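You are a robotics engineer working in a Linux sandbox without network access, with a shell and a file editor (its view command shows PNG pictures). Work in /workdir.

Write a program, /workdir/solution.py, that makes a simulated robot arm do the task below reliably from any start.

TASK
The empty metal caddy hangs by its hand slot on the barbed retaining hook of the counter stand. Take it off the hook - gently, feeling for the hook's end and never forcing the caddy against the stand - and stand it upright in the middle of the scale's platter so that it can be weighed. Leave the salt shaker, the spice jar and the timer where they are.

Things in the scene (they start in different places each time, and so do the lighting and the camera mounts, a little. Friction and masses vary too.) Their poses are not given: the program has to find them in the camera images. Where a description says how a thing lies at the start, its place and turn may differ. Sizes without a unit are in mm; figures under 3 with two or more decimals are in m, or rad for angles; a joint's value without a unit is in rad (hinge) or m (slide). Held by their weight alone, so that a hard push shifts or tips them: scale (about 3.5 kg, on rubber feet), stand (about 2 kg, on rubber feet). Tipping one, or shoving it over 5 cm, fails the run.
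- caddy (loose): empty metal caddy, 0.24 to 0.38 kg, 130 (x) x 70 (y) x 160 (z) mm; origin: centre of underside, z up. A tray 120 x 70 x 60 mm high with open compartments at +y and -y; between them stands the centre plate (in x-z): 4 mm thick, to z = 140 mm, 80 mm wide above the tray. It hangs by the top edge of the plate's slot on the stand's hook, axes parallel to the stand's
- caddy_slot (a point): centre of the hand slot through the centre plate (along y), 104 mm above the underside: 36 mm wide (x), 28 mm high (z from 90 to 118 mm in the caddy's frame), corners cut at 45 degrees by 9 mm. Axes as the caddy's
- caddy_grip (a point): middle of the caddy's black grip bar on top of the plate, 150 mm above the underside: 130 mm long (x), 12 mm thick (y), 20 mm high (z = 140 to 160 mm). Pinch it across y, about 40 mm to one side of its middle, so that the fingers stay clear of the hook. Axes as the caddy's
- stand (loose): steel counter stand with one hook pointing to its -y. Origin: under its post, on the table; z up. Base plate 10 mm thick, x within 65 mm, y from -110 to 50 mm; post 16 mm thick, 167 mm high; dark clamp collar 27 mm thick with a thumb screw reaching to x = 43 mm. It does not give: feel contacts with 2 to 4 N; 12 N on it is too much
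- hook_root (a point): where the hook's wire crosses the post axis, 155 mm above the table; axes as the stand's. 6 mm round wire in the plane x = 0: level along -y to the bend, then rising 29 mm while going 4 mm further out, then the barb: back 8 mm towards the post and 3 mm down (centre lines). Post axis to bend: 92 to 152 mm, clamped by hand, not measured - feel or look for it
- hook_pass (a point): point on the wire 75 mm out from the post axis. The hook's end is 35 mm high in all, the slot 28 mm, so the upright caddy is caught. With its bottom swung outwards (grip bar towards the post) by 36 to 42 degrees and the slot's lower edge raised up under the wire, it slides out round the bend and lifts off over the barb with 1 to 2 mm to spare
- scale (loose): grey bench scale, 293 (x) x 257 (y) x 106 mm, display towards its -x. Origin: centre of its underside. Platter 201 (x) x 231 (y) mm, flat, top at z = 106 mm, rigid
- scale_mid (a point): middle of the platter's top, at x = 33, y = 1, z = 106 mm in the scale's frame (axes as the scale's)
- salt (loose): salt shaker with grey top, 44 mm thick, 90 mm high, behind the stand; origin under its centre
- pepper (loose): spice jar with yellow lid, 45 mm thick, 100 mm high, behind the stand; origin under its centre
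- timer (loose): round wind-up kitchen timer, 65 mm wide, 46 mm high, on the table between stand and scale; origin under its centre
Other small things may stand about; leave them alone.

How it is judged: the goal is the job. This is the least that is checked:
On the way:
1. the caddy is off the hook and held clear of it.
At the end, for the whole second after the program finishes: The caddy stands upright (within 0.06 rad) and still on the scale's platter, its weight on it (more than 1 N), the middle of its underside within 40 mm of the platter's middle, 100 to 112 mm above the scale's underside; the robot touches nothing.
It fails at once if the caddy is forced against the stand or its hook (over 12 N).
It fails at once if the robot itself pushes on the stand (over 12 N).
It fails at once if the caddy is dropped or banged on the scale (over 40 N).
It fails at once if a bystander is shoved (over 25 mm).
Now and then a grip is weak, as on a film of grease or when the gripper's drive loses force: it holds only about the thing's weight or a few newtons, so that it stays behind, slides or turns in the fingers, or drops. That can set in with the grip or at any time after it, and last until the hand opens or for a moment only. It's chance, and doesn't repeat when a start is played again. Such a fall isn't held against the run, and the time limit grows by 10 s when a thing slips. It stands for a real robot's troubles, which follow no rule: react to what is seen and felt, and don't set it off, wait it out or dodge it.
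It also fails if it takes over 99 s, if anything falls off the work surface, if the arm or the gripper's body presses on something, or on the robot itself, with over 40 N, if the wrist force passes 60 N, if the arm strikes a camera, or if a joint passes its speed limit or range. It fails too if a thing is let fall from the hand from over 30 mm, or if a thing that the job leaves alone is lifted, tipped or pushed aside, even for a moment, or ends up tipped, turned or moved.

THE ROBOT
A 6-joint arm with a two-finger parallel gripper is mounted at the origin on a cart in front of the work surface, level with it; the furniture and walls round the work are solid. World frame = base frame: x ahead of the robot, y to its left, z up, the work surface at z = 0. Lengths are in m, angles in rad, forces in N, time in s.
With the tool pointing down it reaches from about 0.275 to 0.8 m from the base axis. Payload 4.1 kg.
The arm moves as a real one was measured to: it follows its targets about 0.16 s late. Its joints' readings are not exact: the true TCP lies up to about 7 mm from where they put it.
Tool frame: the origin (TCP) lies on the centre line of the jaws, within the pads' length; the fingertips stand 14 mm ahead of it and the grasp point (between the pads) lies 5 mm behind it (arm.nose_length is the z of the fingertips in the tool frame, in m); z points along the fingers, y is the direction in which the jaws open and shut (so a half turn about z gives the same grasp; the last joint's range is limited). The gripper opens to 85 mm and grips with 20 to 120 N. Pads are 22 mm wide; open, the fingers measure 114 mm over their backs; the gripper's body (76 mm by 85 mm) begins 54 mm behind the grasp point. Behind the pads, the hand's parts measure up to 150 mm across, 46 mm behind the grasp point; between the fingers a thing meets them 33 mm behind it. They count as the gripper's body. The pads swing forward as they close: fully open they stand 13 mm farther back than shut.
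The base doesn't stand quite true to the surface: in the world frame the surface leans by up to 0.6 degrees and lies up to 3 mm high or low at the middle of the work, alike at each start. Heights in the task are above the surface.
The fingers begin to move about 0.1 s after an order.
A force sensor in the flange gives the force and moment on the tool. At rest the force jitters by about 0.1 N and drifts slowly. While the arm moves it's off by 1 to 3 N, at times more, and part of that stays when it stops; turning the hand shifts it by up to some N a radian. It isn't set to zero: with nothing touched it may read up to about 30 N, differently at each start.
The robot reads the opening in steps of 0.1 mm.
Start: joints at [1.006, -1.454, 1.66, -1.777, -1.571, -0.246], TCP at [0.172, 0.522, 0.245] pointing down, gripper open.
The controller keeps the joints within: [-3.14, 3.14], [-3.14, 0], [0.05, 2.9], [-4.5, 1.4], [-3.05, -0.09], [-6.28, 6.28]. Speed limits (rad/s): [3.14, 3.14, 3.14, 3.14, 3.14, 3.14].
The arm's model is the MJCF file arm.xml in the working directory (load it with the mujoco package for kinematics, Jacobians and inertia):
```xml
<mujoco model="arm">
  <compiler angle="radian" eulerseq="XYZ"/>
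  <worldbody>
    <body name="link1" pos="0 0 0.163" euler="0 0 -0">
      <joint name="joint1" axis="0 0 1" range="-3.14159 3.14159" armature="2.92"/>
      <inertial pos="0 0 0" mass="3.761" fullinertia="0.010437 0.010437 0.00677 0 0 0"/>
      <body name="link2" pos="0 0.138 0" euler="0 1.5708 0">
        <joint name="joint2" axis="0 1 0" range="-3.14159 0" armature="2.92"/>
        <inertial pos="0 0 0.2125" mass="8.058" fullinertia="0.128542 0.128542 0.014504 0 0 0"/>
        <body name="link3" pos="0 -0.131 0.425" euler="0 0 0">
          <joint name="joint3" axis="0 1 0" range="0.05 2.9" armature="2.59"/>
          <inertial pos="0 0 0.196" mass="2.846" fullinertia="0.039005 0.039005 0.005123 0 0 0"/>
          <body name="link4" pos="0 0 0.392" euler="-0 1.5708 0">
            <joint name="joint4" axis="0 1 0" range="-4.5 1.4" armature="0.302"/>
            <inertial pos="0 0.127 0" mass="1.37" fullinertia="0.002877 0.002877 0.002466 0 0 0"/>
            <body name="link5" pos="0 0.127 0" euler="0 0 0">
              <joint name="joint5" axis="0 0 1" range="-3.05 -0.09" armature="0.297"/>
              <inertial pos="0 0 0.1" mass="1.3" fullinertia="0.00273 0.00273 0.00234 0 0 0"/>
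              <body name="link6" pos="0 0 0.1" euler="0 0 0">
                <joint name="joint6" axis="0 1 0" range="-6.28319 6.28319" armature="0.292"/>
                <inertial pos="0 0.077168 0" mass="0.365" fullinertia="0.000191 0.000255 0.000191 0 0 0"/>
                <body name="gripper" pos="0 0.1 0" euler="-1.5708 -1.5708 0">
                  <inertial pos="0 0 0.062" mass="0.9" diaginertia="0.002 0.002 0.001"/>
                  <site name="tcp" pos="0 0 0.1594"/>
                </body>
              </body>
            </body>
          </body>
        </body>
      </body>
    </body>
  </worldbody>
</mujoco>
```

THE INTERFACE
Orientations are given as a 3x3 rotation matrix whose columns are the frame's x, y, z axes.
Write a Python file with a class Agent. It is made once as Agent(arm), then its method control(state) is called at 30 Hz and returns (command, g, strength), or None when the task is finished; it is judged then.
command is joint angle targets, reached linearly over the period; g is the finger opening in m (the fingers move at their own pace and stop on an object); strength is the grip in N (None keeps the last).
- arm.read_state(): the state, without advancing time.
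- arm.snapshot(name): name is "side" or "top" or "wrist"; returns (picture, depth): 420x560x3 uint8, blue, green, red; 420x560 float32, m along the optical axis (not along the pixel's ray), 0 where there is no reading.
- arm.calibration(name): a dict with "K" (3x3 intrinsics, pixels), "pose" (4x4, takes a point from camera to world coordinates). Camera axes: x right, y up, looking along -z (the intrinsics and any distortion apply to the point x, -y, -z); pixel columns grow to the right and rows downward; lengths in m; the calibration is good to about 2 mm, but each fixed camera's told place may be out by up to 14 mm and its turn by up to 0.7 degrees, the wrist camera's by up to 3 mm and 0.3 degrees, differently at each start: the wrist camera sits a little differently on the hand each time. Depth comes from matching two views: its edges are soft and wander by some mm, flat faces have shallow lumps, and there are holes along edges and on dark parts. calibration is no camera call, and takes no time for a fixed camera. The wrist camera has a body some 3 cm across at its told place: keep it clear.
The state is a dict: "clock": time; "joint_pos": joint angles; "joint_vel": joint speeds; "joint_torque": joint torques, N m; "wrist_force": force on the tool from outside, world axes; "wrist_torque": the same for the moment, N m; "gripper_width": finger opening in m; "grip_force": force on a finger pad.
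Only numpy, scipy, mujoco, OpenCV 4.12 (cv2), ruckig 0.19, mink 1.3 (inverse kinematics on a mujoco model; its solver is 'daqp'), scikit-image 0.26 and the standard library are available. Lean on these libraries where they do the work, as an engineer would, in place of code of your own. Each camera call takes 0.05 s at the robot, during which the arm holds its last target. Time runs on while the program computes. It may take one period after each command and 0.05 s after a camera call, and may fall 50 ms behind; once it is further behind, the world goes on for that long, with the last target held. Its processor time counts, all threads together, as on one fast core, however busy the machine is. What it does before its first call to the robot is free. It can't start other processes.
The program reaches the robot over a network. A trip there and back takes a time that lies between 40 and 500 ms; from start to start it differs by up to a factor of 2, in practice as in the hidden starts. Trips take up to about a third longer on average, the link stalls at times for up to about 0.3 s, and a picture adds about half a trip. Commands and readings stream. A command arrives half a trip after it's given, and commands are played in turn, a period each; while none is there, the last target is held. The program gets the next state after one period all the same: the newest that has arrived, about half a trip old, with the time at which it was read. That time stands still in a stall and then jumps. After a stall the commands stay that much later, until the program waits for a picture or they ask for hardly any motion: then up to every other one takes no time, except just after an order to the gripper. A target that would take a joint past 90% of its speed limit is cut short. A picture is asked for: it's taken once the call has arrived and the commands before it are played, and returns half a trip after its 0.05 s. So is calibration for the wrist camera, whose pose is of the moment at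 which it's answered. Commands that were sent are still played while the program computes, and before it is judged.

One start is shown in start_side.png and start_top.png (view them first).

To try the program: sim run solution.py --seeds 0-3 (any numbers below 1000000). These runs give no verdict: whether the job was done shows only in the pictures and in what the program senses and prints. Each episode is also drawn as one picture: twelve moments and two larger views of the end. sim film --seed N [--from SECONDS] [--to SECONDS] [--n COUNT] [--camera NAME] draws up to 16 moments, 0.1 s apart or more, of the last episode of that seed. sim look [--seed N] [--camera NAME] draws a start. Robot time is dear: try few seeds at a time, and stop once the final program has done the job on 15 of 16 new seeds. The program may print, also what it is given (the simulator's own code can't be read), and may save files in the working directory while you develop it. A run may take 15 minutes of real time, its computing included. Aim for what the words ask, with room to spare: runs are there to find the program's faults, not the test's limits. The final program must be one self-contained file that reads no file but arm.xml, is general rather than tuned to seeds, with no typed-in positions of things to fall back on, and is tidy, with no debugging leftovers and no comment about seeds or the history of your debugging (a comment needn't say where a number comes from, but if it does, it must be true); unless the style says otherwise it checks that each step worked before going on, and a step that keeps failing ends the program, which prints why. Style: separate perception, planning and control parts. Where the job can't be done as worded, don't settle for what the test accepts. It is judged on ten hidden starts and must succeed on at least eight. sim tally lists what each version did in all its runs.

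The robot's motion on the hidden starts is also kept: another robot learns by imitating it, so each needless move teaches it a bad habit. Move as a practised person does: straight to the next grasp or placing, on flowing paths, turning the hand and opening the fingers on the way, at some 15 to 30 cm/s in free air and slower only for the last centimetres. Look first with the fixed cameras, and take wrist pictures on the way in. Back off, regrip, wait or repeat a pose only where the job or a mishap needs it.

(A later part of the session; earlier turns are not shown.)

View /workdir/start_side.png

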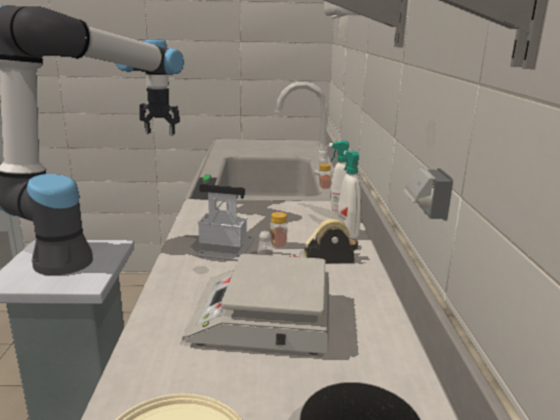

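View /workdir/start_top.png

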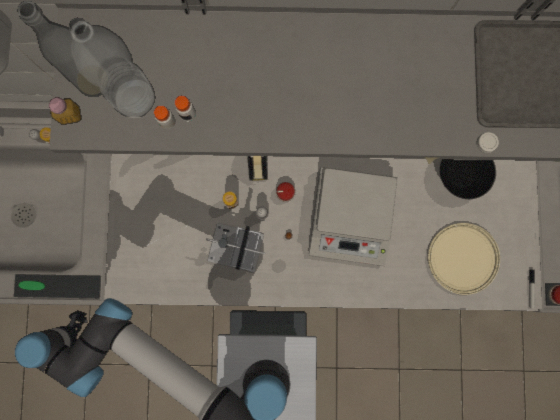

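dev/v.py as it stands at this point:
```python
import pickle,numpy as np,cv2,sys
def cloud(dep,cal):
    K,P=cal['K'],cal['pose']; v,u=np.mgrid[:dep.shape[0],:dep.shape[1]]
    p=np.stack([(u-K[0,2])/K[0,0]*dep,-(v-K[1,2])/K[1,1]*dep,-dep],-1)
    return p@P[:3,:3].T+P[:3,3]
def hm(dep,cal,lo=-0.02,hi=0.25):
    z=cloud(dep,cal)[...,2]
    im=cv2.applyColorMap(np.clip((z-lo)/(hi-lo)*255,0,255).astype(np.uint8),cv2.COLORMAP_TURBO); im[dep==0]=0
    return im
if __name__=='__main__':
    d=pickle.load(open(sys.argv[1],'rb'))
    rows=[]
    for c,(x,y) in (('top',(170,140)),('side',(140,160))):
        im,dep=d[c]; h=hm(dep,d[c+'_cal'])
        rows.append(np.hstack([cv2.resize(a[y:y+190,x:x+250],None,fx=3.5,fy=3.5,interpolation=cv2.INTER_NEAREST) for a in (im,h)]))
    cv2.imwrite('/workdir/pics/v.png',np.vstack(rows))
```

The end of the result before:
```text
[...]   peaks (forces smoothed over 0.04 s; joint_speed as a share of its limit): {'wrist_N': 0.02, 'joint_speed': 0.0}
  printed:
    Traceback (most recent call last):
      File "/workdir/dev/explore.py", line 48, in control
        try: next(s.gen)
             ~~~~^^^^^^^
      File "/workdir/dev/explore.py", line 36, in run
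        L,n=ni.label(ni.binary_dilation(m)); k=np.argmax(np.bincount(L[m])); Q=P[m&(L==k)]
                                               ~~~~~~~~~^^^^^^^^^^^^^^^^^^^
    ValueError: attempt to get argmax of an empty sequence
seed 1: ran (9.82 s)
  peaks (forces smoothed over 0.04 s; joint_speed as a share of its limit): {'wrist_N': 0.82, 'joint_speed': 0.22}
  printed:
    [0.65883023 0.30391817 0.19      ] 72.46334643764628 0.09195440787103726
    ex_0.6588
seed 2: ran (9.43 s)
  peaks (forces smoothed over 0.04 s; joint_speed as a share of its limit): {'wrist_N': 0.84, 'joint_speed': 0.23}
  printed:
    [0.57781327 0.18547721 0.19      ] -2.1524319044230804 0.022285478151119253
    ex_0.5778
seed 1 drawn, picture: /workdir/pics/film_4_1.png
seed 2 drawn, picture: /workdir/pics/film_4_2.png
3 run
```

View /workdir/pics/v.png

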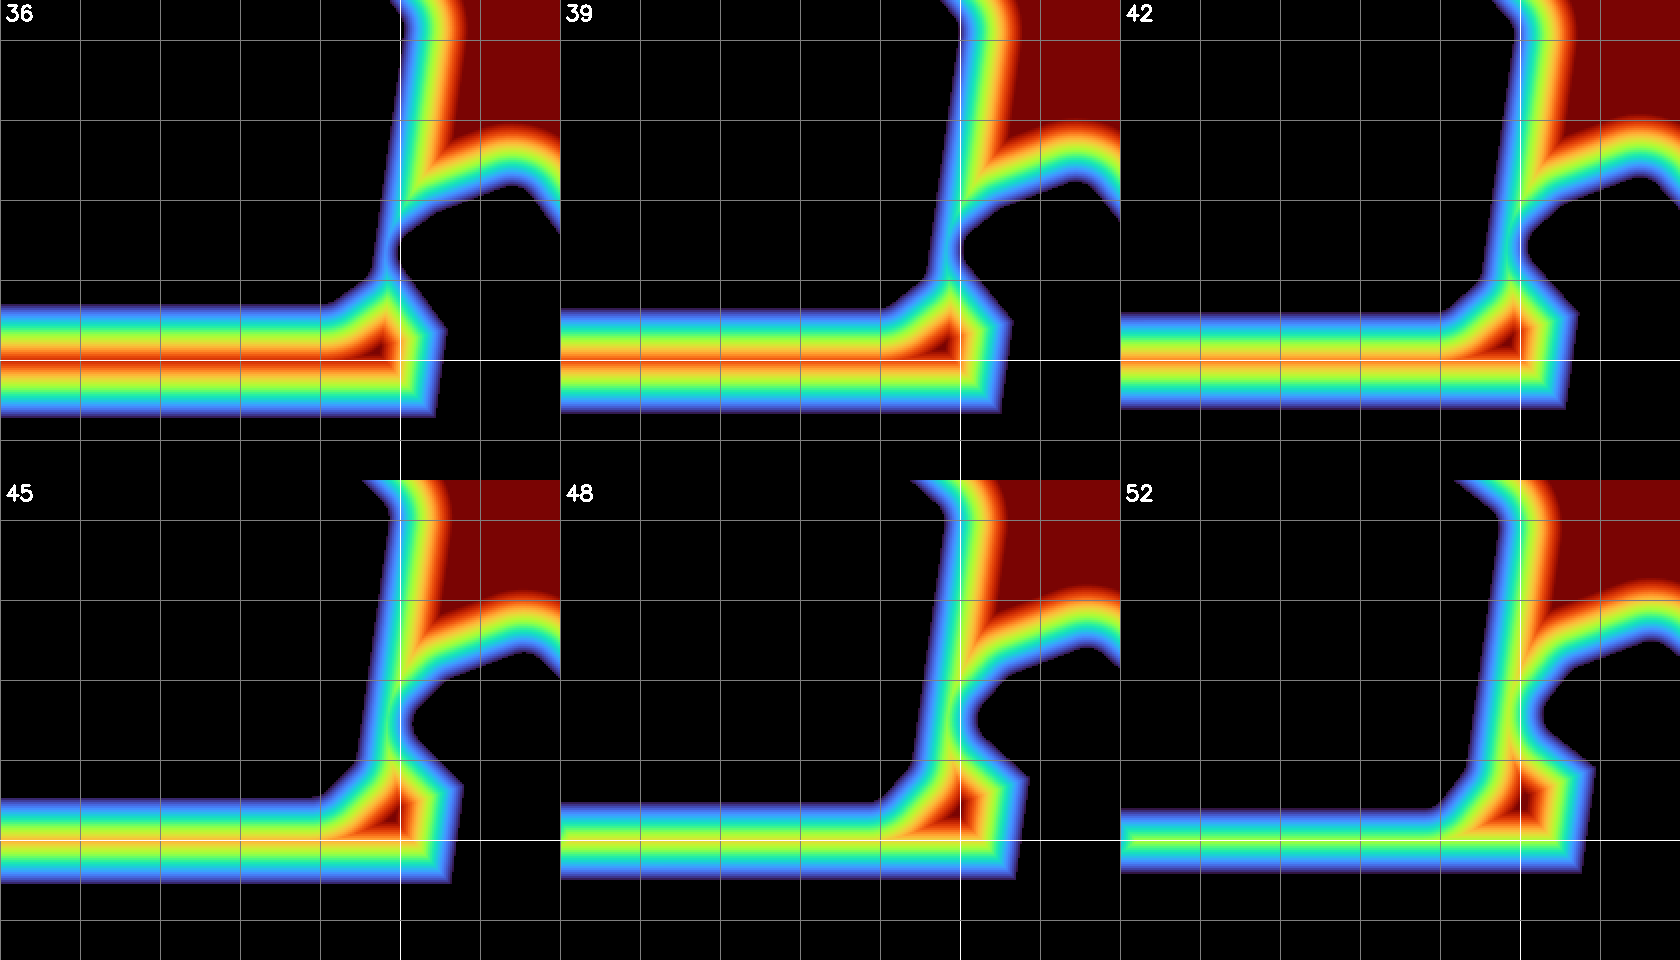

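```bash
cd /workdir; cat > dev/v2.py <<'E'
import pickle,numpy as np,cv2,sys
from v import *
ims=[]
for f in ('ex_0.6588','ex_0.5778'):
  d=pickle.load(open(f'/workdir/dev/data/{f}.pkl','rb'))
  row=[]
  for c in ('top','side'):
    o=d[c];P=cloud(o['dep'],o['cal'])[o['dep']>0]
    H=np.full((275,400),-1.)
    i=((1.0-P[:,0])/.004).astype(int);j=((.8-P[:,1])/.004).astype(int);k=(i>=0)&(i<275)&(j>=0)&(j<400)
    np.maximum.at(H,(i[k],j[k]),P[k,2])
    im=cv2.applyColorMap(np.clip((H+.05)/.8*255,0,255).astype(np.uint8),cv2.COLORMAP_TURBO);im[H<-.5]=0
    im=cv2.resize(im,None,fx=2,fy=2,interpolation=0)
    for x in np.arange(0,1,.2): cv2.line(im,(0,int((1-x)*500)),(999,int((1-x)*500)),(200,200,200));cv2.putText(im,f'{x:.1f}',(0,int((1-x)*500)),0,.5,(255,255,255))
    for y in np.arange(-.8,.8,.2): cv2.line(im,(int((.8-y)*500),0),(int((.8-y)*500),999),(200,200,200));cv2.putText(im,f'{y:.1f}',(int((.8-y)*500),15),0,.5,(255,255,255))
    row.append(im)
    m=(P[:,2]>.33)&(abs(P[:,1])<.3)&(P[:,0]>.4)&(P[:,0]<.8); print(c,np.percentile(P[m],[1,50,99],axis=0) if m.any() else '')
  ims.append(np.hstack(row))
cv2.imwrite('/workdir/pics/v.png',np.vstack(ims))
d=pickle.load(open(f'/workdir/dev/data/ex_0.5778.pkl','rb'))
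cv2.imwrite('/workdir/pics/w.png',np.vstack([np.hstack([d[k]['im'] for k in ('w1','w2','w3')]),np.hstack([hm(d[k]['dep'],d[k]['cal']) for k in ('w1','w2','w3')])]))
E
cd dev; python v2.py
```

View /workdir/pics/v.png

View /workdir/pics/w.png

```text
top [[ 0.58050091 -0.29351442  0.70950709]
 [ 0.67687377  0.02838909  0.72057201]
 [ 0.79731982  0.29391008  1.0276981 ]]
side 
top [[ 0.59784002 -0.29326978  0.72093272]
 [ 0.68613965  0.026081    0.73750901]
 [ 0.79752713  0.29121311  1.04556503]]
side [[0.70535973 0.14395366 0.65625935]
 [0.76942829 0.15089853 0.67467756]
 [0.79905645 0.18152773 0.68244161]]
```

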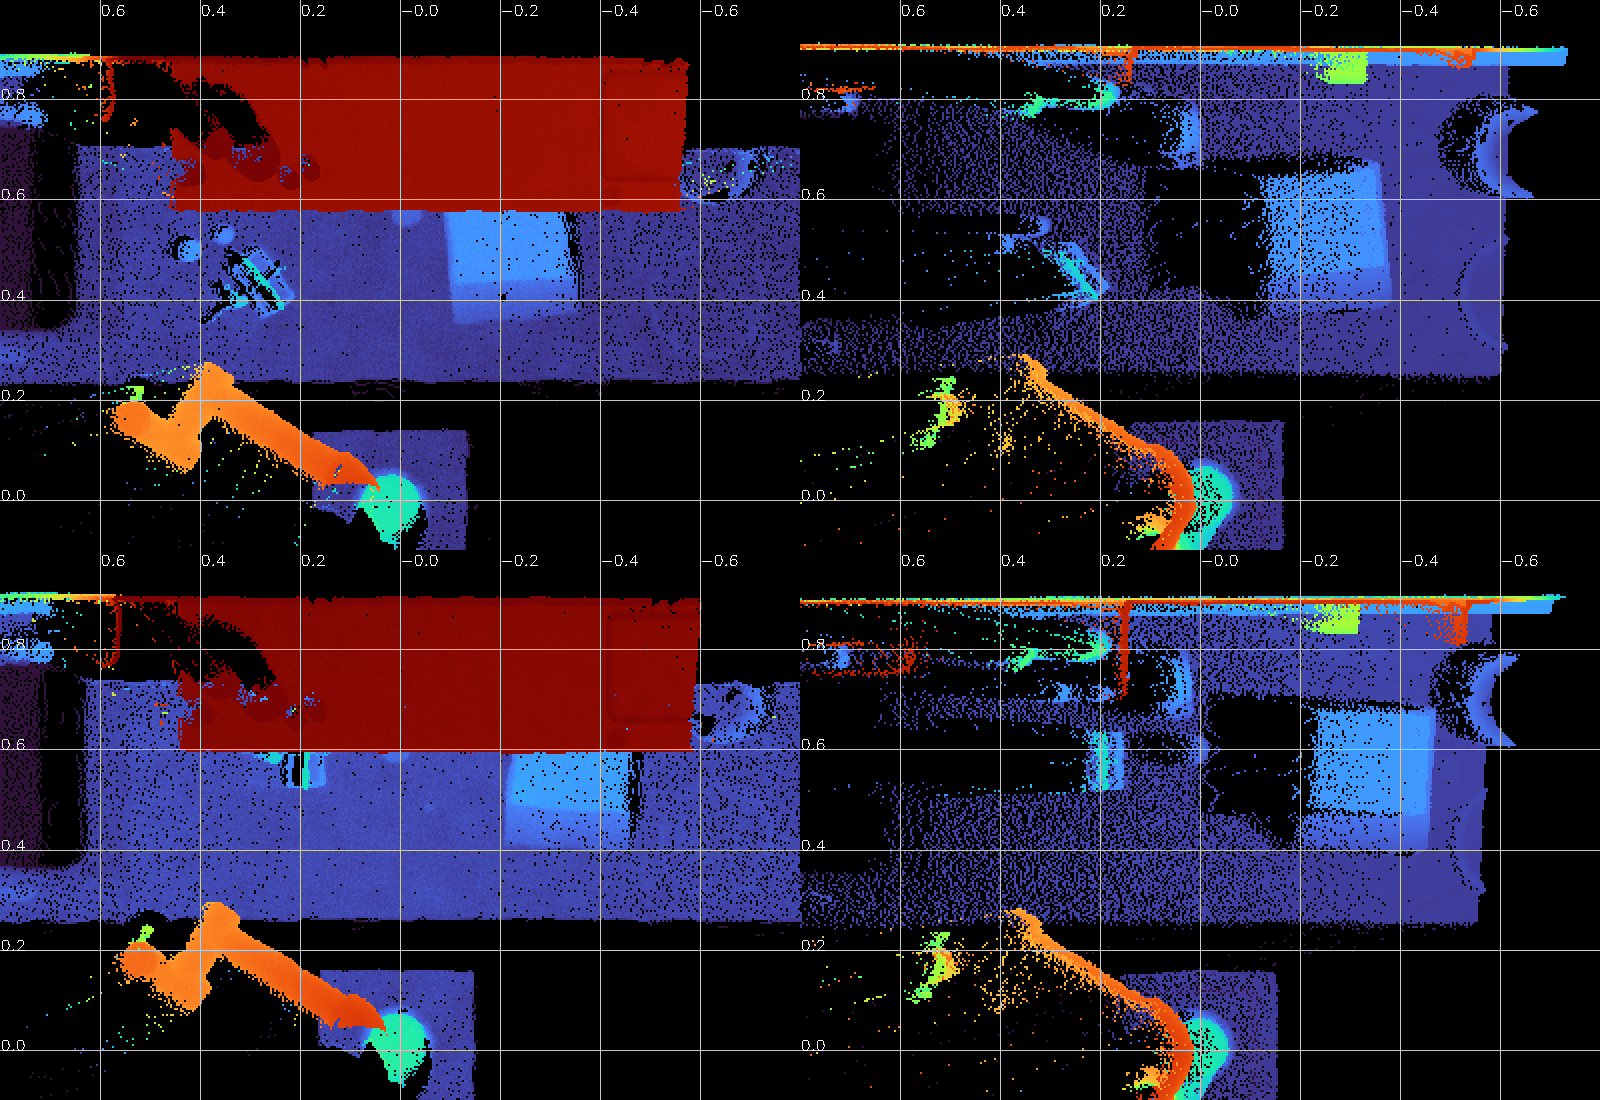

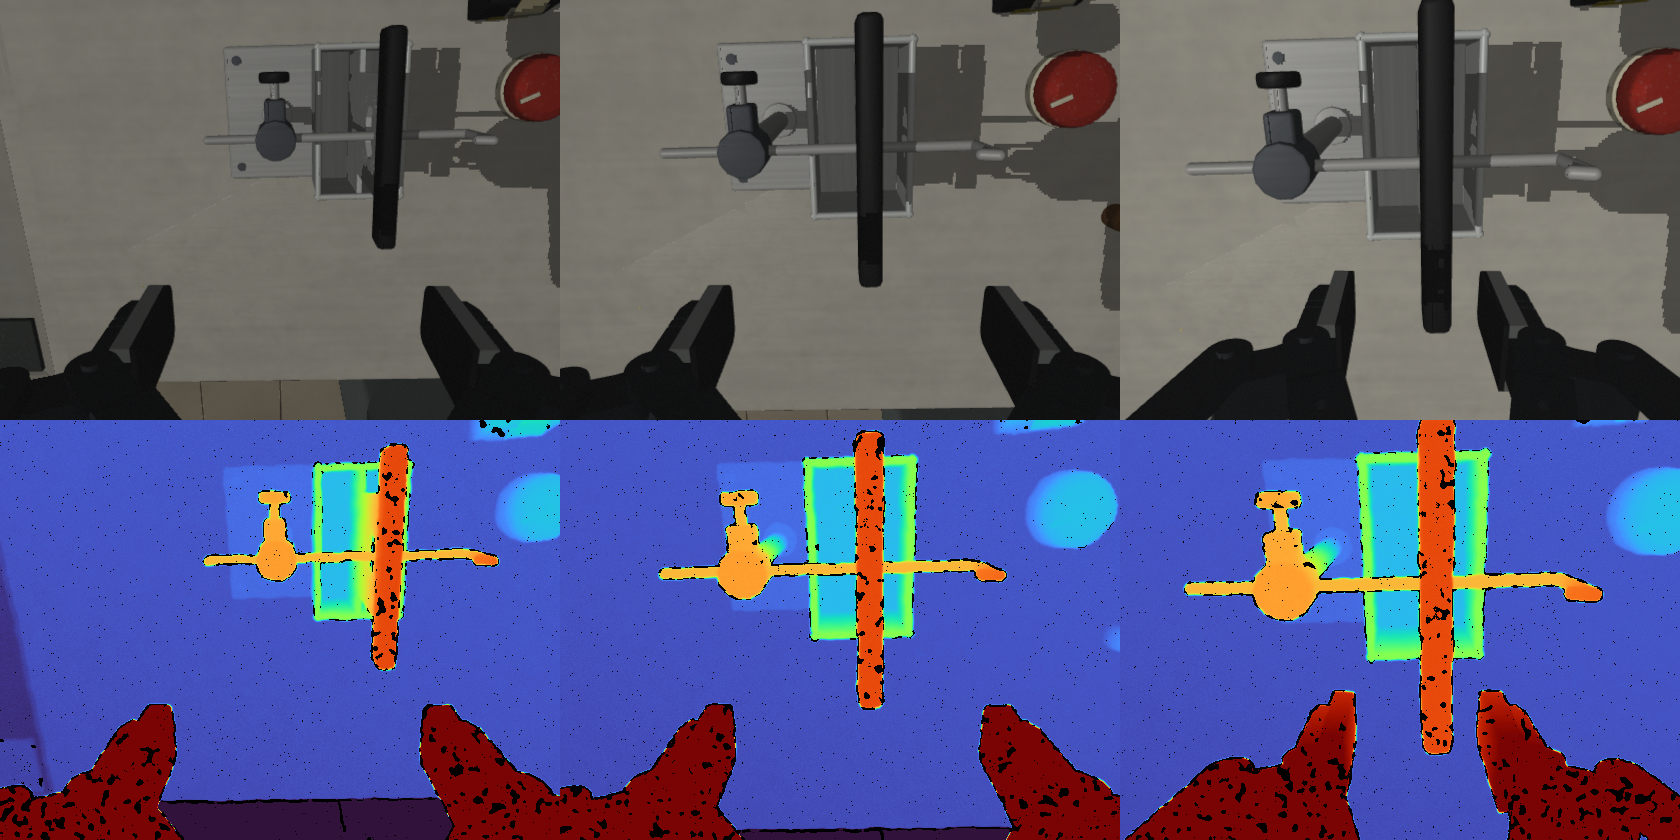

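```bash
cd /workdir/dev; python -c "import matplotlib; print(matplotlib.__version__)"; cat > v3.py <<'E'
import pickle,numpy as np,cv2,sys
from v import *
d=pickle.load(open(f'/workdir/dev/data/ex_0.5778.pkl','rb'))
rows=[]
for k in ('w1','w2','w3','w4'):
    o=d[k];P=cloud(o['dep'],o['cal']);ok=o['dep']>0
    m=ok&(P[...,2]>.13)&(P[...,2]<.215)&(abs(P[...,0]-.575)<.02)
    Q=P[m];im=np.zeros((330,1500,3),np.uint8)
    for z in range(140,220,10): cv2.line(im,(0,int((215-z)*4)),(1500,int((215-z)*4)),(60,60,60));cv2.putText(im,str(z),(0,int((215-z)*4)),0,.4,(255,255,255))
    for y in range(80,340,10): cv2.line(im,(int((340-y)*4),0),(int((340-y)*4),999),(60,60,60))
    im[np.clip(((.215-Q[:,2])*4000).astype(int),0,329),np.clip(((.34-Q[:,1])*4000).astype(int),0,1499)]=255
    rows.append(im[:,:1200])
cv2.imwrite('/workdir/pics/v.png',np.vstack(rows))
o=d['w3'];a=np.vstack([o['im'][120:210,300:500],hm(o['dep'],o['cal'],.1,.21)[120:210,300:500]])
cv2.imwrite('/workdir/pics/w.png',cv2.resize(a,None,fx=7,fy=7,interpolation=0))
E
python v3.py
```

View /workdir/pics/v.png

View /workdir/pics/w.png

```text
Traceback (most recent call last):
  File "<string>", line 1, in <module>
    import matplotlib; print(matplotlib.__version__)
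    ^^^^^^^^^^^^^^^^^
ModuleNotFoundError: No module named 'matplotlib'
```

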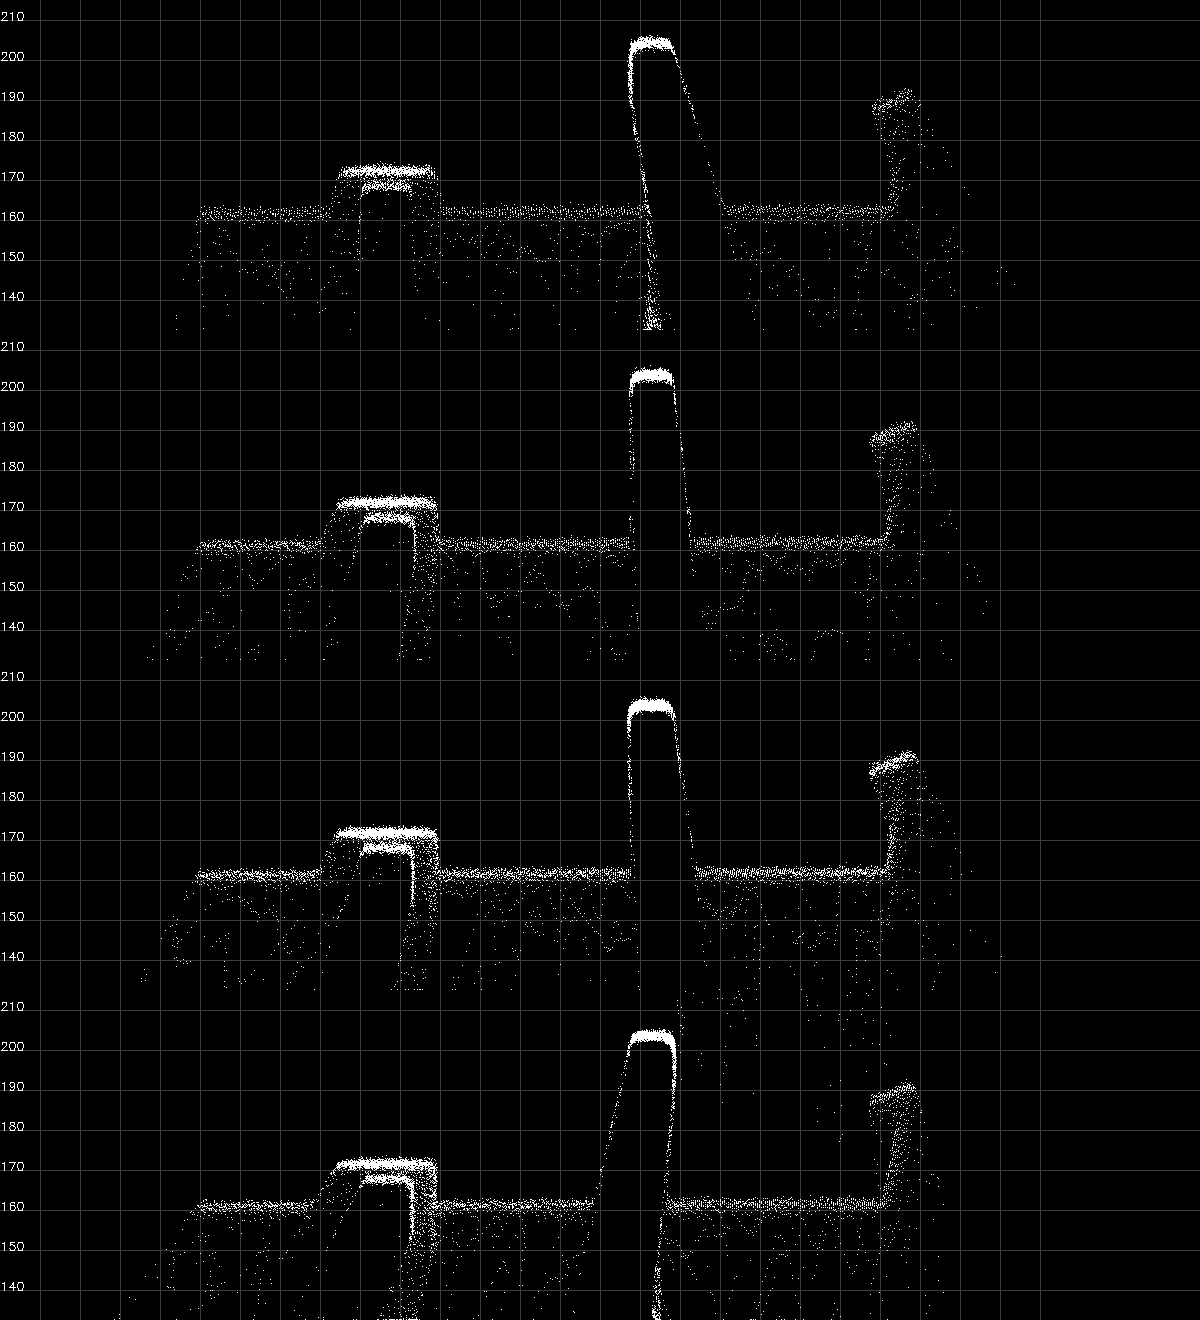

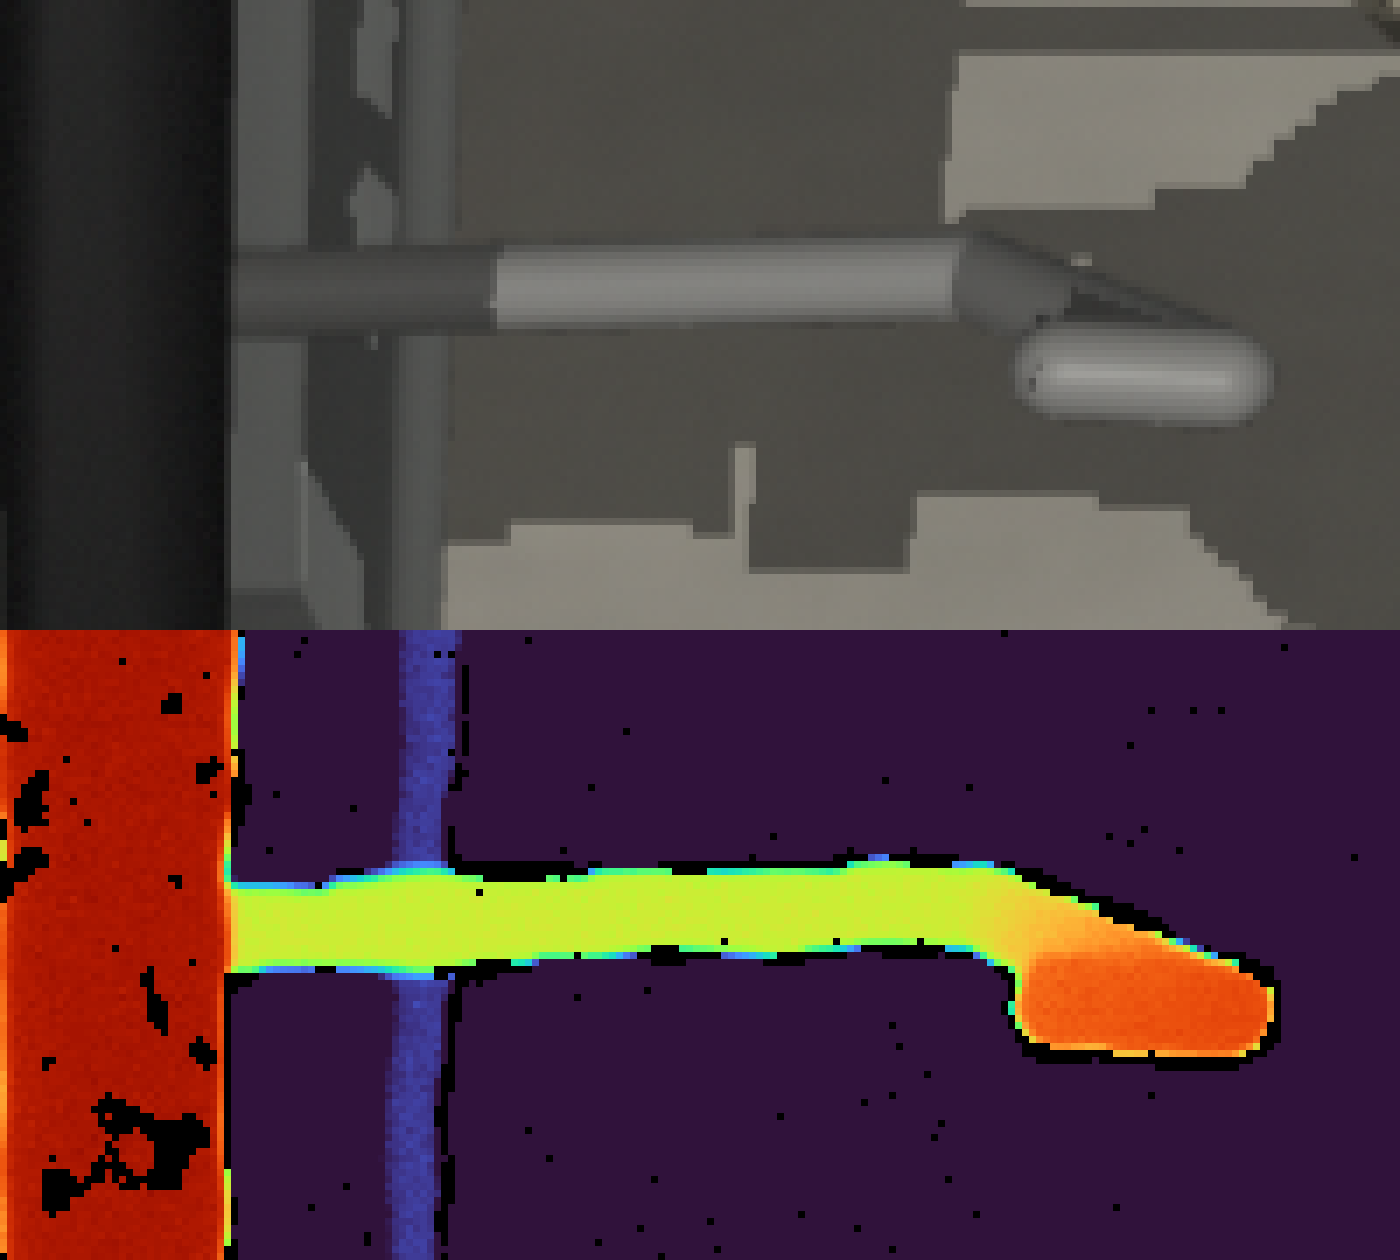

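```bash
cd /workdir/dev; cat > l.py <<'E'
import pickle,numpy as np,mujoco
np.set_printoptions(precision=2,suppress=True,linewidth=200)
m=mujoco.MjModel.from_xml_path('/workdir/arm.xml');D=mujoco.MjData(m)
def fk(q):
    D.qpos[:]=q;mujoco.mj_kinematics(m,D);T=np.eye(4);T[:3,:3]=D.site_xmat[0].reshape(3,3);T[:3,3]=D.site_xpos[0];return T
for f in ('ex_0.5778','ex_0.6588'):
    d=pickle.load(open(f'/workdir/dev/data/{f}.pkl','rb'))
    for k in ('w0','w1','w2','w3','w4'):
        X=np.linalg.inv(fk(d[k]['st']['joint_pos']))@d[k]['cal']['pose'];print(k,X[:3,3]*1000,X[:3,2]*1000,d[k]['st']['gripper_width'],d[k]['st']['clock'])
d=pickle.load(open(f'/workdir/dev/data/ex_0.5778.pkl','rb'))
for i,(st,q,g) in enumerate(d['log']):
    if i%2==0: print(f"{st['clock']:.3f}",fk(q)[:3,3]*1000,(fk(st['joint_pos'])-fk(q))[:3,3]*1000,st['wrist_force'],st['wrist_torque']*10,g,round(st['gripper_width'],4))
E
python l.py
```

```text
w0 [  75.06   -6.04 -128.65] [ 297.23   -0.86 -954.8 ] 0.085384 0.4917
w1 [  75.06   -6.03 -128.65] [ 297.24   -0.86 -954.8 ] 0.08496799999999999 3.4167
w2 [  75.05   -6.04 -128.65] [ 297.24   -0.85 -954.8 ] 0.08496799999999999 4.8417
w3 [  75.06   -6.04 -128.66] [ 297.22   -0.86 -954.81] 0.045031999999999996 6.3667
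w4 [  75.06   -6.03 -128.65] [ 297.24   -0.86 -954.8 ] 0.011959999999999998 8.1
w0 [  75.05   -6.04 -128.64] [ 297.25   -0.86 -954.8 ] 0.085384 0.625
w1 [  75.06   -6.04 -128.65] [ 297.23   -0.86 -954.8 ] 0.08496799999999999 3.6083
w2 [  75.06   -6.04 -128.65] [ 297.23   -0.87 -954.81] 0.08496799999999999 5.0917
w3 [  75.06   -6.04 -128.65] [ 297.24   -0.88 -954.8 ] 0.045031999999999996 6.6833
w4 [  75.06   -6.04 -128.65] [ 297.23   -0.86 -954.8 ] 0.011959999999999998 8.475
0.000 [172.38 522.26 245.31] [-0.01  0.01 -0.  ] [ -0.46  -3.84 -15.96] [ 1.27  2.23 -0.56] 0.085 0.0854
0.558 [172.69 522.02 245.37] [-0.32  0.25 -0.07] [ -0.3   -4.12 -16.  ] [ 1.35  2.27 -0.63] 0.085 0.0854
0.625 [173.79 521.17 245.59] [-1.42  1.1  -0.29] [ -0.4   -3.81 -16.08] [ 1.27  2.3  -0.56] 0.085 0.0854
0.692 [176.08 519.39 246.06] [-3.66  2.85 -0.76] [ -0.28  -3.53 -16.16] [ 1.36  2.18 -0.49] 0.085 0.0851
0.758 [179.88 516.44 246.83] [-7.27  5.65 -1.48] [ -0.61  -3.97 -15.99] [ 1.47  2.27 -0.49] 0.085 0.085
0.825 [185.41 512.15 247.96] [-12.11   9.39  -2.47] [ -0.26  -3.68 -15.94] [ 1.58  2.61 -0.72] 0.085 0.085
0.892 [192.8  506.4  249.46] [-17.95  13.89  -3.67] [ -0.58  -4.08 -15.57] [ 1.81  2.57 -0.66] 0.085 0.085
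0.958 [202.13 499.16 251.36] [-24.49  19.01  -5.  ] [ -1.23  -3.63 -14.99] [ 1.7   2.74 -0.57] 0.085 0.085
1.025 [213.39 490.41 253.65] [-31.49  24.46  -6.43] [ -0.86  -3.63 -15.07] [ 1.74  2.76 -0.57] 0.085 0.085
1.092 [226.52 480.21 256.32] [-38.66  30.08  -7.89] [ -1.23  -4.07 -15.51] [ 1.9   2.86 -0.55] 0.085 0.085
1.158 [241.41 468.65 259.34] [-45.74  35.65  -9.33] [ -1.6   -4.04 -15.58] [ 1.91  2.8  -0.45] 0.085 0.085
1.225 [257.9  455.84 262.7 ] [-52.53  41.02 -10.71] [ -2.03  -4.2  -15.27] [ 1.98  2.7  -0.55] 0.085 0.085
1.292 [275.77 441.96 266.33] [-58.82  46.04 -11.99] [ -0.52  -5.31 -15.99] [ 2.24  2.89 -0.68] 0.085 0.085
1.358 [294.79 427.18 270.2 ] [-64.43  50.56 -13.14] [ -1.63  -4.79 -17.97] [ 2.39  2.67 -0.58] 0.085 0.085
1.425 [314.71 411.72 274.25] [-69.24  54.46 -14.13] [ -0.71  -5.5  -17.82] [ 2.35  2.54 -0.59] 0.085 0.085
1.492 [335.22 395.78 278.42] [-73.13  57.66 -14.93] [ -0.15  -4.5  -17.08] [ 2.53  2.22 -0.61] 0.085 0.085
1.558 [356.04 379.61 282.65] [-76.01  60.07 -15.53] [ -1.3   -2.78 -17.16] [ 2.43  2.03 -0.64] 0.085 0.085
1.625 [376.86 363.44 286.89] [-77.81  61.63 -15.89] [ -1.25  -5.1  -17.6 ] [ 2.45  1.91 -0.74] 0.085 0.085
1.692 [397.38 347.5  291.06] [-78.5   62.3  -16.04] [ -1.06  -5.   -16.98] [ 2.55  1.64 -0.53] 0.085 0.085
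1.758 [417.29 332.03 295.11] [-78.07  62.06 -15.96] [  0.03  -6.22 -16.82] [ 2.48  1.42 -0.48] 0.085 0.085
1.825 [436.32 317.26 298.98] [-76.5   60.92 -15.64] [  0.06  -4.45 -17.05] [ 2.44  1.07 -0.54] 0.085 0.085
1.892 [454.19 303.38 302.61] [-73.85  58.89 -15.11] [ -1.57  -4.64 -14.5 ] [ 2.4   0.75 -0.45] 0.085 0.085
1.958 [470.68 290.57 305.96] [-70.18  56.   -14.33] [ -2.32  -4.93 -15.49] [ 2.45  0.58 -0.44] 0.085 0.085
2.025 [485.57 279.01 308.99] [-65.56  52.34 -13.36] [ -1.95  -4.07 -16.29] [ 2.62  0.28 -0.41] 0.085 0.085
2.092 [498.7  268.81 311.66] [-60.1   47.99 -12.24] [ -1.08  -5.16 -16.39] [ 2.59  0.07 -0.44] 0.085 0.085
2.158 [509.96 260.06 313.95] [-53.94  43.07 -10.97] [ -0.98  -4.83 -15.93] [ 2.51 -0.16 -0.35] 0.085 0.085
2.225 [519.29 252.81 315.85] [-47.25  37.71  -9.61] [ -1.79  -4.35 -16.77] [ 2.39 -0.52 -0.45] 0.085 0.085
2.292 [526.68 247.07 317.35] [-40.21  32.06  -8.19] [ -0.32  -4.81 -16.44] [ 2.28 -0.67 -0.32] 0.085 0.085
2.358 [532.21 242.78 318.47] [-33.04  26.32  -6.73] [ -1.36  -4.93 -16.28] [ 2.28 -0.71 -0.2 ] 0.085 0.085
2.425 [536.   239.83 319.24] [-25.97  20.67  -5.32] [ -2.28  -4.05 -15.69] [ 2.44 -1.11 -0.44] 0.085 0.085
2.492 [538.3  238.05 319.71] [-19.3   15.33  -3.98] [ -1.82  -4.99 -16.37] [ 2.36 -0.89 -0.26] 0.085 0.085
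2.558 [539.4  237.19 319.93] [-13.28  10.54  -2.77] [ -1.41  -5.11 -15.39] [ 2.28 -0.84 -0.43] 0.085 0.085
2.625 [539.71 236.95 320.  ] [-8.27  6.55 -1.77] [ -1.33  -6.08 -15.61] [ 2.33 -0.96 -0.24] 0.085 0.085
2.692 [539.72 236.94 320.  ] [-4.6   3.62 -0.97] [ -1.92  -5.35 -15.45] [ 2.26 -1.01 -0.31] 0.085 0.085
2.758 [539.72 236.94 320.  ] [-2.28  1.78 -0.54] [ -1.07  -4.07 -16.35] [ 2.3  -0.76 -0.17] 0.085 0.085
2.825 [539.72 236.94 320.  ] [-1.02  0.79 -0.28] [ -2.18  -5.09 -16.17] [ 2.72 -0.71 -0.25] 0.085 0.085
2.892 [539.72 236.94 320.  ] [-0.44  0.34 -0.14] [ -2.53  -4.61 -16.68] [ 2.78 -0.57 -0.26] 0.085 0.085
2.958 [539.72 236.94 320.  ] [-0.18  0.14 -0.07] [ -2.27  -4.55 -16.62] [ 2.76 -0.56 -0.36] 0.085 0.085
3.025 [539.72 236.94 320.  ] [-0.08  0.06 -0.03] [ -1.92  -4.96 -16.94] [ 2.88 -0.43 -0.2 ] 0.085 0.085
3.092 [539.72 236.94 320.  ] [-0.03  0.02 -0.01] [ -1.75  -4.59 -16.75] [ 2.78 -0.5  -0.13] 0.085 0.085
3.158 [539.72 236.94 320.  ] [-0.01  0.01 -0.01] [ -1.98  -4.71 -16.43] [ 2.94 -0.33 -0.25] 0.085 0.085
3.450 [539.71 236.57 319.63] [0.01 0.38 0.37] [ -2.33  -5.08 -16.6 ] [ 2.94 -0.51 -0.16] 0.085 0.085
3.517 [539.62 234.4  317.46] [0.09 2.54 2.54] [ -1.59  -4.64 -16.54] [ 2.92 -0.48 -0.18] 0.085 0.085
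3.583 [539.45 229.71 312.76] [0.27 7.21 7.21] [ -2.11  -5.04 -16.5 ] [ 2.96 -0.47 -0.05] 0.085 0.085
3.650 [539.18 222.7  305.75] [ 0.54 13.83 13.87] [ -1.97  -4.88 -16.16] [ 3.22 -0.47 -0.17] 0.085 0.085
3.717 [538.86 214.19 297.23] [ 0.81 21.   21.  ] [ -2.38  -4.96 -15.62] [ 3.54 -0.37 -0.24] 0.085 0.085
3.783 [538.53 205.36 288.39] [ 1.1  26.79 26.87] [ -2.66  -3.38 -14.58] [ 3.58 -0.38 -0.19] 0.085 0.085
3.850 [538.24 197.47 280.49] [ 1.26 29.6  29.67] [ -2.13  -3.97 -13.73] [ 3.4  -0.38 -0.09] 0.085 0.085
3.917 [538.01 191.54 274.57] [ 1.28 28.64 28.7 ] [ -2.12  -3.98 -14.81] [ 3.01 -0.47 -0.27] 0.085 0.085
3.983 [537.89 188.14 271.16] [ 1.15 24.17 24.2 ] [ -0.98  -3.95 -16.18] [ 2.97 -0.64 -0.07] 0.085 0.085
4.050 [537.84 187.03 270.05] [ 0.87 17.43 17.42] [ -0.12  -6.13 -16.63] [ 2.26 -0.42 -0.12] 0.085 0.085
4.117 [537.84 186.98 270.  ] [ 0.55 10.65 10.62] [ -2.56  -5.93 -15.5 ] [ 1.97 -0.55 -0.3 ] 0.085 0.085
4.183 [537.84 186.98 270.  ] [0.28 5.62 5.57] [ -3.59  -5.25 -15.55] [ 1.89 -0.49 -0.35] 0.085 0.085
4.250 [537.84 186.98 270.  ] [0.11 2.6  2.56] [ -1.64  -4.87 -16.21] [ 2.   -0.4  -0.16] 0.085 0.085
4.317 [537.84 186.98 270.  ] [0.09 1.13 1.18] [ -1.37  -4.67 -15.69] [ 2.43 -0.41 -0.14] 0.085 0.085
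4.383 [537.84 186.98 270.  ] [0.02 0.47 0.49] [ -0.79  -4.87 -15.41] [ 2.61 -0.31  0.05] 0.085 0.085
4.450 [537.84 186.98 270.  ] [0.01 0.2  0.21] [ -0.7   -4.31 -15.2 ] [ 2.59 -0.33  0.18] 0.085 0.085
4.517 [537.84 186.98 270.  ] [0.01 0.09 0.1 ] [ -0.86  -4.48 -15.23] [ 2.57 -0.44  0.12] 0.085 0.085
4.583 [537.84 186.98 270.  ] [0.01 0.03 0.04] [ -0.81  -4.16 -14.78] [ 2.51 -0.26 -0.12] 0.085 0.085
4.875 [537.84 186.98 269.7 ] [0.  0.  0.3] [ -0.5   -4.57 -15.12] [ 2.71 -0.33 -0.1 ] 0.085 0.085
4.942 [537.84 186.98 267.97] [ 0.   -0.    2.04] [ -0.62  -4.3  -14.9 ] [ 2.65 -0.26 -0.12] 0.085 0.085
5.008 [537.84 186.98 264.21] [ 0.   -0.    5.78] [ -0.57  -4.46 -15.14] [ 2.61 -0.3  -0.04] 0.085 0.085
5.075 [537.84 186.98 258.6 ] [ 0.02  0.   11.17] [ -0.76  -4.14 -14.88] [ 2.72 -0.26  0.  ] 0.085 0.085
5.142 [537.84 186.98 251.78] [ 0.06  0.01 16.95] [ -1.21  -4.93 -14.53] [ 2.74 -0.21 -0.09] 0.085 0.085
5.208 [537.84 186.98 244.72] [ 0.07  0.01 21.52] [ -2.08  -5.32 -15.  ] [ 2.57 -0.29 -0.35] 0.085 0.085
5.275 [537.84 186.98 238.4 ] [ 0.11  0.02 23.78] [ -1.76  -4.87 -15.02] [ 2.76 -0.46 -0.23] 0.085 0.085
5.342 [537.84 186.98 233.65] [ 0.12  0.02 22.99] [ -2.34  -4.97 -15.43] [ 2.66 -0.46 -0.14] 0.085 0.085
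5.408 [537.84 186.98 230.93] [ 0.11  0.02 19.37] [ -2.65  -3.84 -15.28] [ 2.67 -0.51 -0.28] 0.085 0.085
5.475 [537.84 186.98 230.04] [ 0.06  0.01 13.93] [ -1.75  -5.43 -16.26] [ 2.72 -0.46 -0.19] 0.085 0.085
5.542 [537.84 186.98 230.  ] [0.01 0.   8.48] [ -3.09  -4.93 -15.89] [ 2.8  -0.49 -0.05] 0.045 0.085
5.608 [537.84 186.98 230.  ] [-0.04 -0.    4.43] [ -2.01  -4.71 -16.31] [ 2.89 -0.47 -0.39] 0.045 0.085
5.675 [537.84 186.98 230.  ] [-0.01 -0.01  2.08] [ -1.73  -5.21 -15.95] [ 2.75 -0.6  -0.16] 0.045 0.085
5.742 [537.84 186.98 230.  ] [-0.04 -0.    0.87] [ -1.55  -5.14 -15.63] [ 2.6  -0.42 -0.15] 0.045 0.0826
5.808 [537.84 186.98 230.  ] [-0.02 -0.    0.37] [ -1.95  -5.15 -15.28] [ 2.65 -0.45 -0.22] 0.045 0.0739
5.875 [537.84 186.98 230.  ] [-0.01 -0.    0.15] [ -1.99  -5.16 -15.06] [ 2.65 -0.5  -0.34] 0.045 0.0646
5.942 [537.84 186.98 230.  ] [-0.    0.    0.06] [ -2.25  -4.8  -15.07] [ 2.48 -0.43 -0.15] 0.045 0.0549
6.008 [537.84 186.98 230.  ] [-0.    0.    0.03] [ -2.15  -5.09 -14.99] [ 2.68 -0.51 -0.36] 0.045 0.0458
6.075 [537.84 186.98 230.  ] [-0.    0.    0.01] [ -1.85  -5.26 -14.88] [ 2.68 -0.34 -0.23] 0.045 0.045
6.142 [537.88 186.94 230.01] [-0.04  0.04  0.  ] [ -2.24  -5.02 -15.16] [ 2.79 -0.47 -0.19] 0.045 0.045
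6.433 [538.74 186.01 230.23] [-0.89  0.97 -0.23] [ -1.91  -5.27 -14.93] [ 2.66 -0.42 -0.34] 0.045 0.045
6.500 [541.36 183.19 230.91] [-3.52  3.79 -0.92] [ -2.18  -5.27 -15.49] [ 2.72 -0.42 -0.14] 0.045 0.045
6.567 [545.92 178.28 232.1 ] [-7.98  8.59 -2.07] [ -2.17  -4.69 -15.34] [ 2.87 -0.32 -0.17] 0.045 0.045
6.633 [551.99 171.72 233.68] [-13.43  14.45  -3.49] [ -2.92  -4.63 -15.59] [ 3.24 -0.05 -0.25] 0.045 0.045
6.700 [558.79 164.39 235.45] [-18.38  19.84  -4.75] [ -1.83  -4.4  -16.62] [ 3.49  0.24 -0.18] 0.045 0.045
6.767 [565.34 157.33 237.15] [-21.55  23.31  -5.55] [ -0.93  -3.95 -16.66] [ 3.44  0.18 -0.09] 0.045 0.045
6.833 [570.74 151.51 238.55] [-22.08  23.95  -5.75] [ -1.94  -4.58 -15.58] [ 3.32 -0.02 -0.26] 0.045 0.045
6.900 [574.35 147.62 239.49] [-19.8   21.55  -5.11] [ -2.66  -4.78 -16.05] [ 3.04 -0.39 -0.4 ] 0.045 0.045
6.967 [576.02 145.81 239.93] [-15.31  16.72  -3.94] [ -1.74  -5.17 -15.82] [ 2.6  -0.59 -0.24] 0.045 0.045
7.033 [576.31 145.51 240.  ] [-9.96 10.92 -2.58] [ -2.18  -4.62 -15.85] [ 2.11 -0.91 -0.36] 0.045 0.045
7.100 [576.31 145.51 240.  ] [-5.56  6.1  -1.4 ] [ -2.1   -5.31 -15.64] [ 2.05 -1.18 -0.32] 0.012 0.045
7.167 [576.31 145.51 240.  ] [-2.73  2.97 -0.74] [ -1.48  -4.99 -15.66] [ 2.07 -1.03 -0.31] 0.012 0.045
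7.233 [576.31 145.51 240.  ] [-1.22  1.31 -0.38] [ -2.73  -5.23 -15.59] [ 2.43 -0.77 -0.37] 0.012 0.045
7.300 [576.31 145.51 240.  ] [-0.52  0.54 -0.19] [ -2.54  -4.81 -15.83] [ 2.54 -0.62 -0.27] 0.012 0.0379
7.367 [576.31 145.51 240.  ] [-0.2   0.23 -0.08] [ -2.91  -4.24 -15.97] [ 2.69 -0.58 -0.53] 0.012 0.028
7.433 [576.31 145.51 240.  ] [-0.09  0.09 -0.04] [ -2.61  -4.47 -15.92] [ 2.72 -0.49 -0.37] 0.012 0.018
7.500 [576.31 145.51 240.  ] [-0.04  0.04 -0.02] [ -2.84  -4.39 -15.91] [ 2.64 -0.49 -0.4 ] 0.012 0.0122
7.567 [576.31 145.51 240.  ] [-0.02  0.02 -0.01] [ -2.93  -4.19 -15.93] [ 2.83 -0.53 -0.42] 0.012 0.012
7.633 [576.31 145.51 240.  ] [-0.01  0.01 -0.01] [ -2.82  -4.39 -16.3 ] [ 2.72 -0.53 -0.43] 0.012 0.012
7.700 [576.31 145.51 240.  ] [-0.  0. -0.] [ -2.71  -3.95 -16.15] [ 2.8  -0.61 -0.34] 0.012 0.012
7.767 [576.31 145.51 240.  ] [0. 0. 0.] [ -2.65  -4.29 -16.19] [ 2.73 -0.55 -0.36] 0.012 0.012
7.833 [576.31 145.51 240.  ] [-0.  0.  0.] [ -2.62  -4.46 -16.12] [ 2.75 -0.51 -0.39] 0.012 0.012
```

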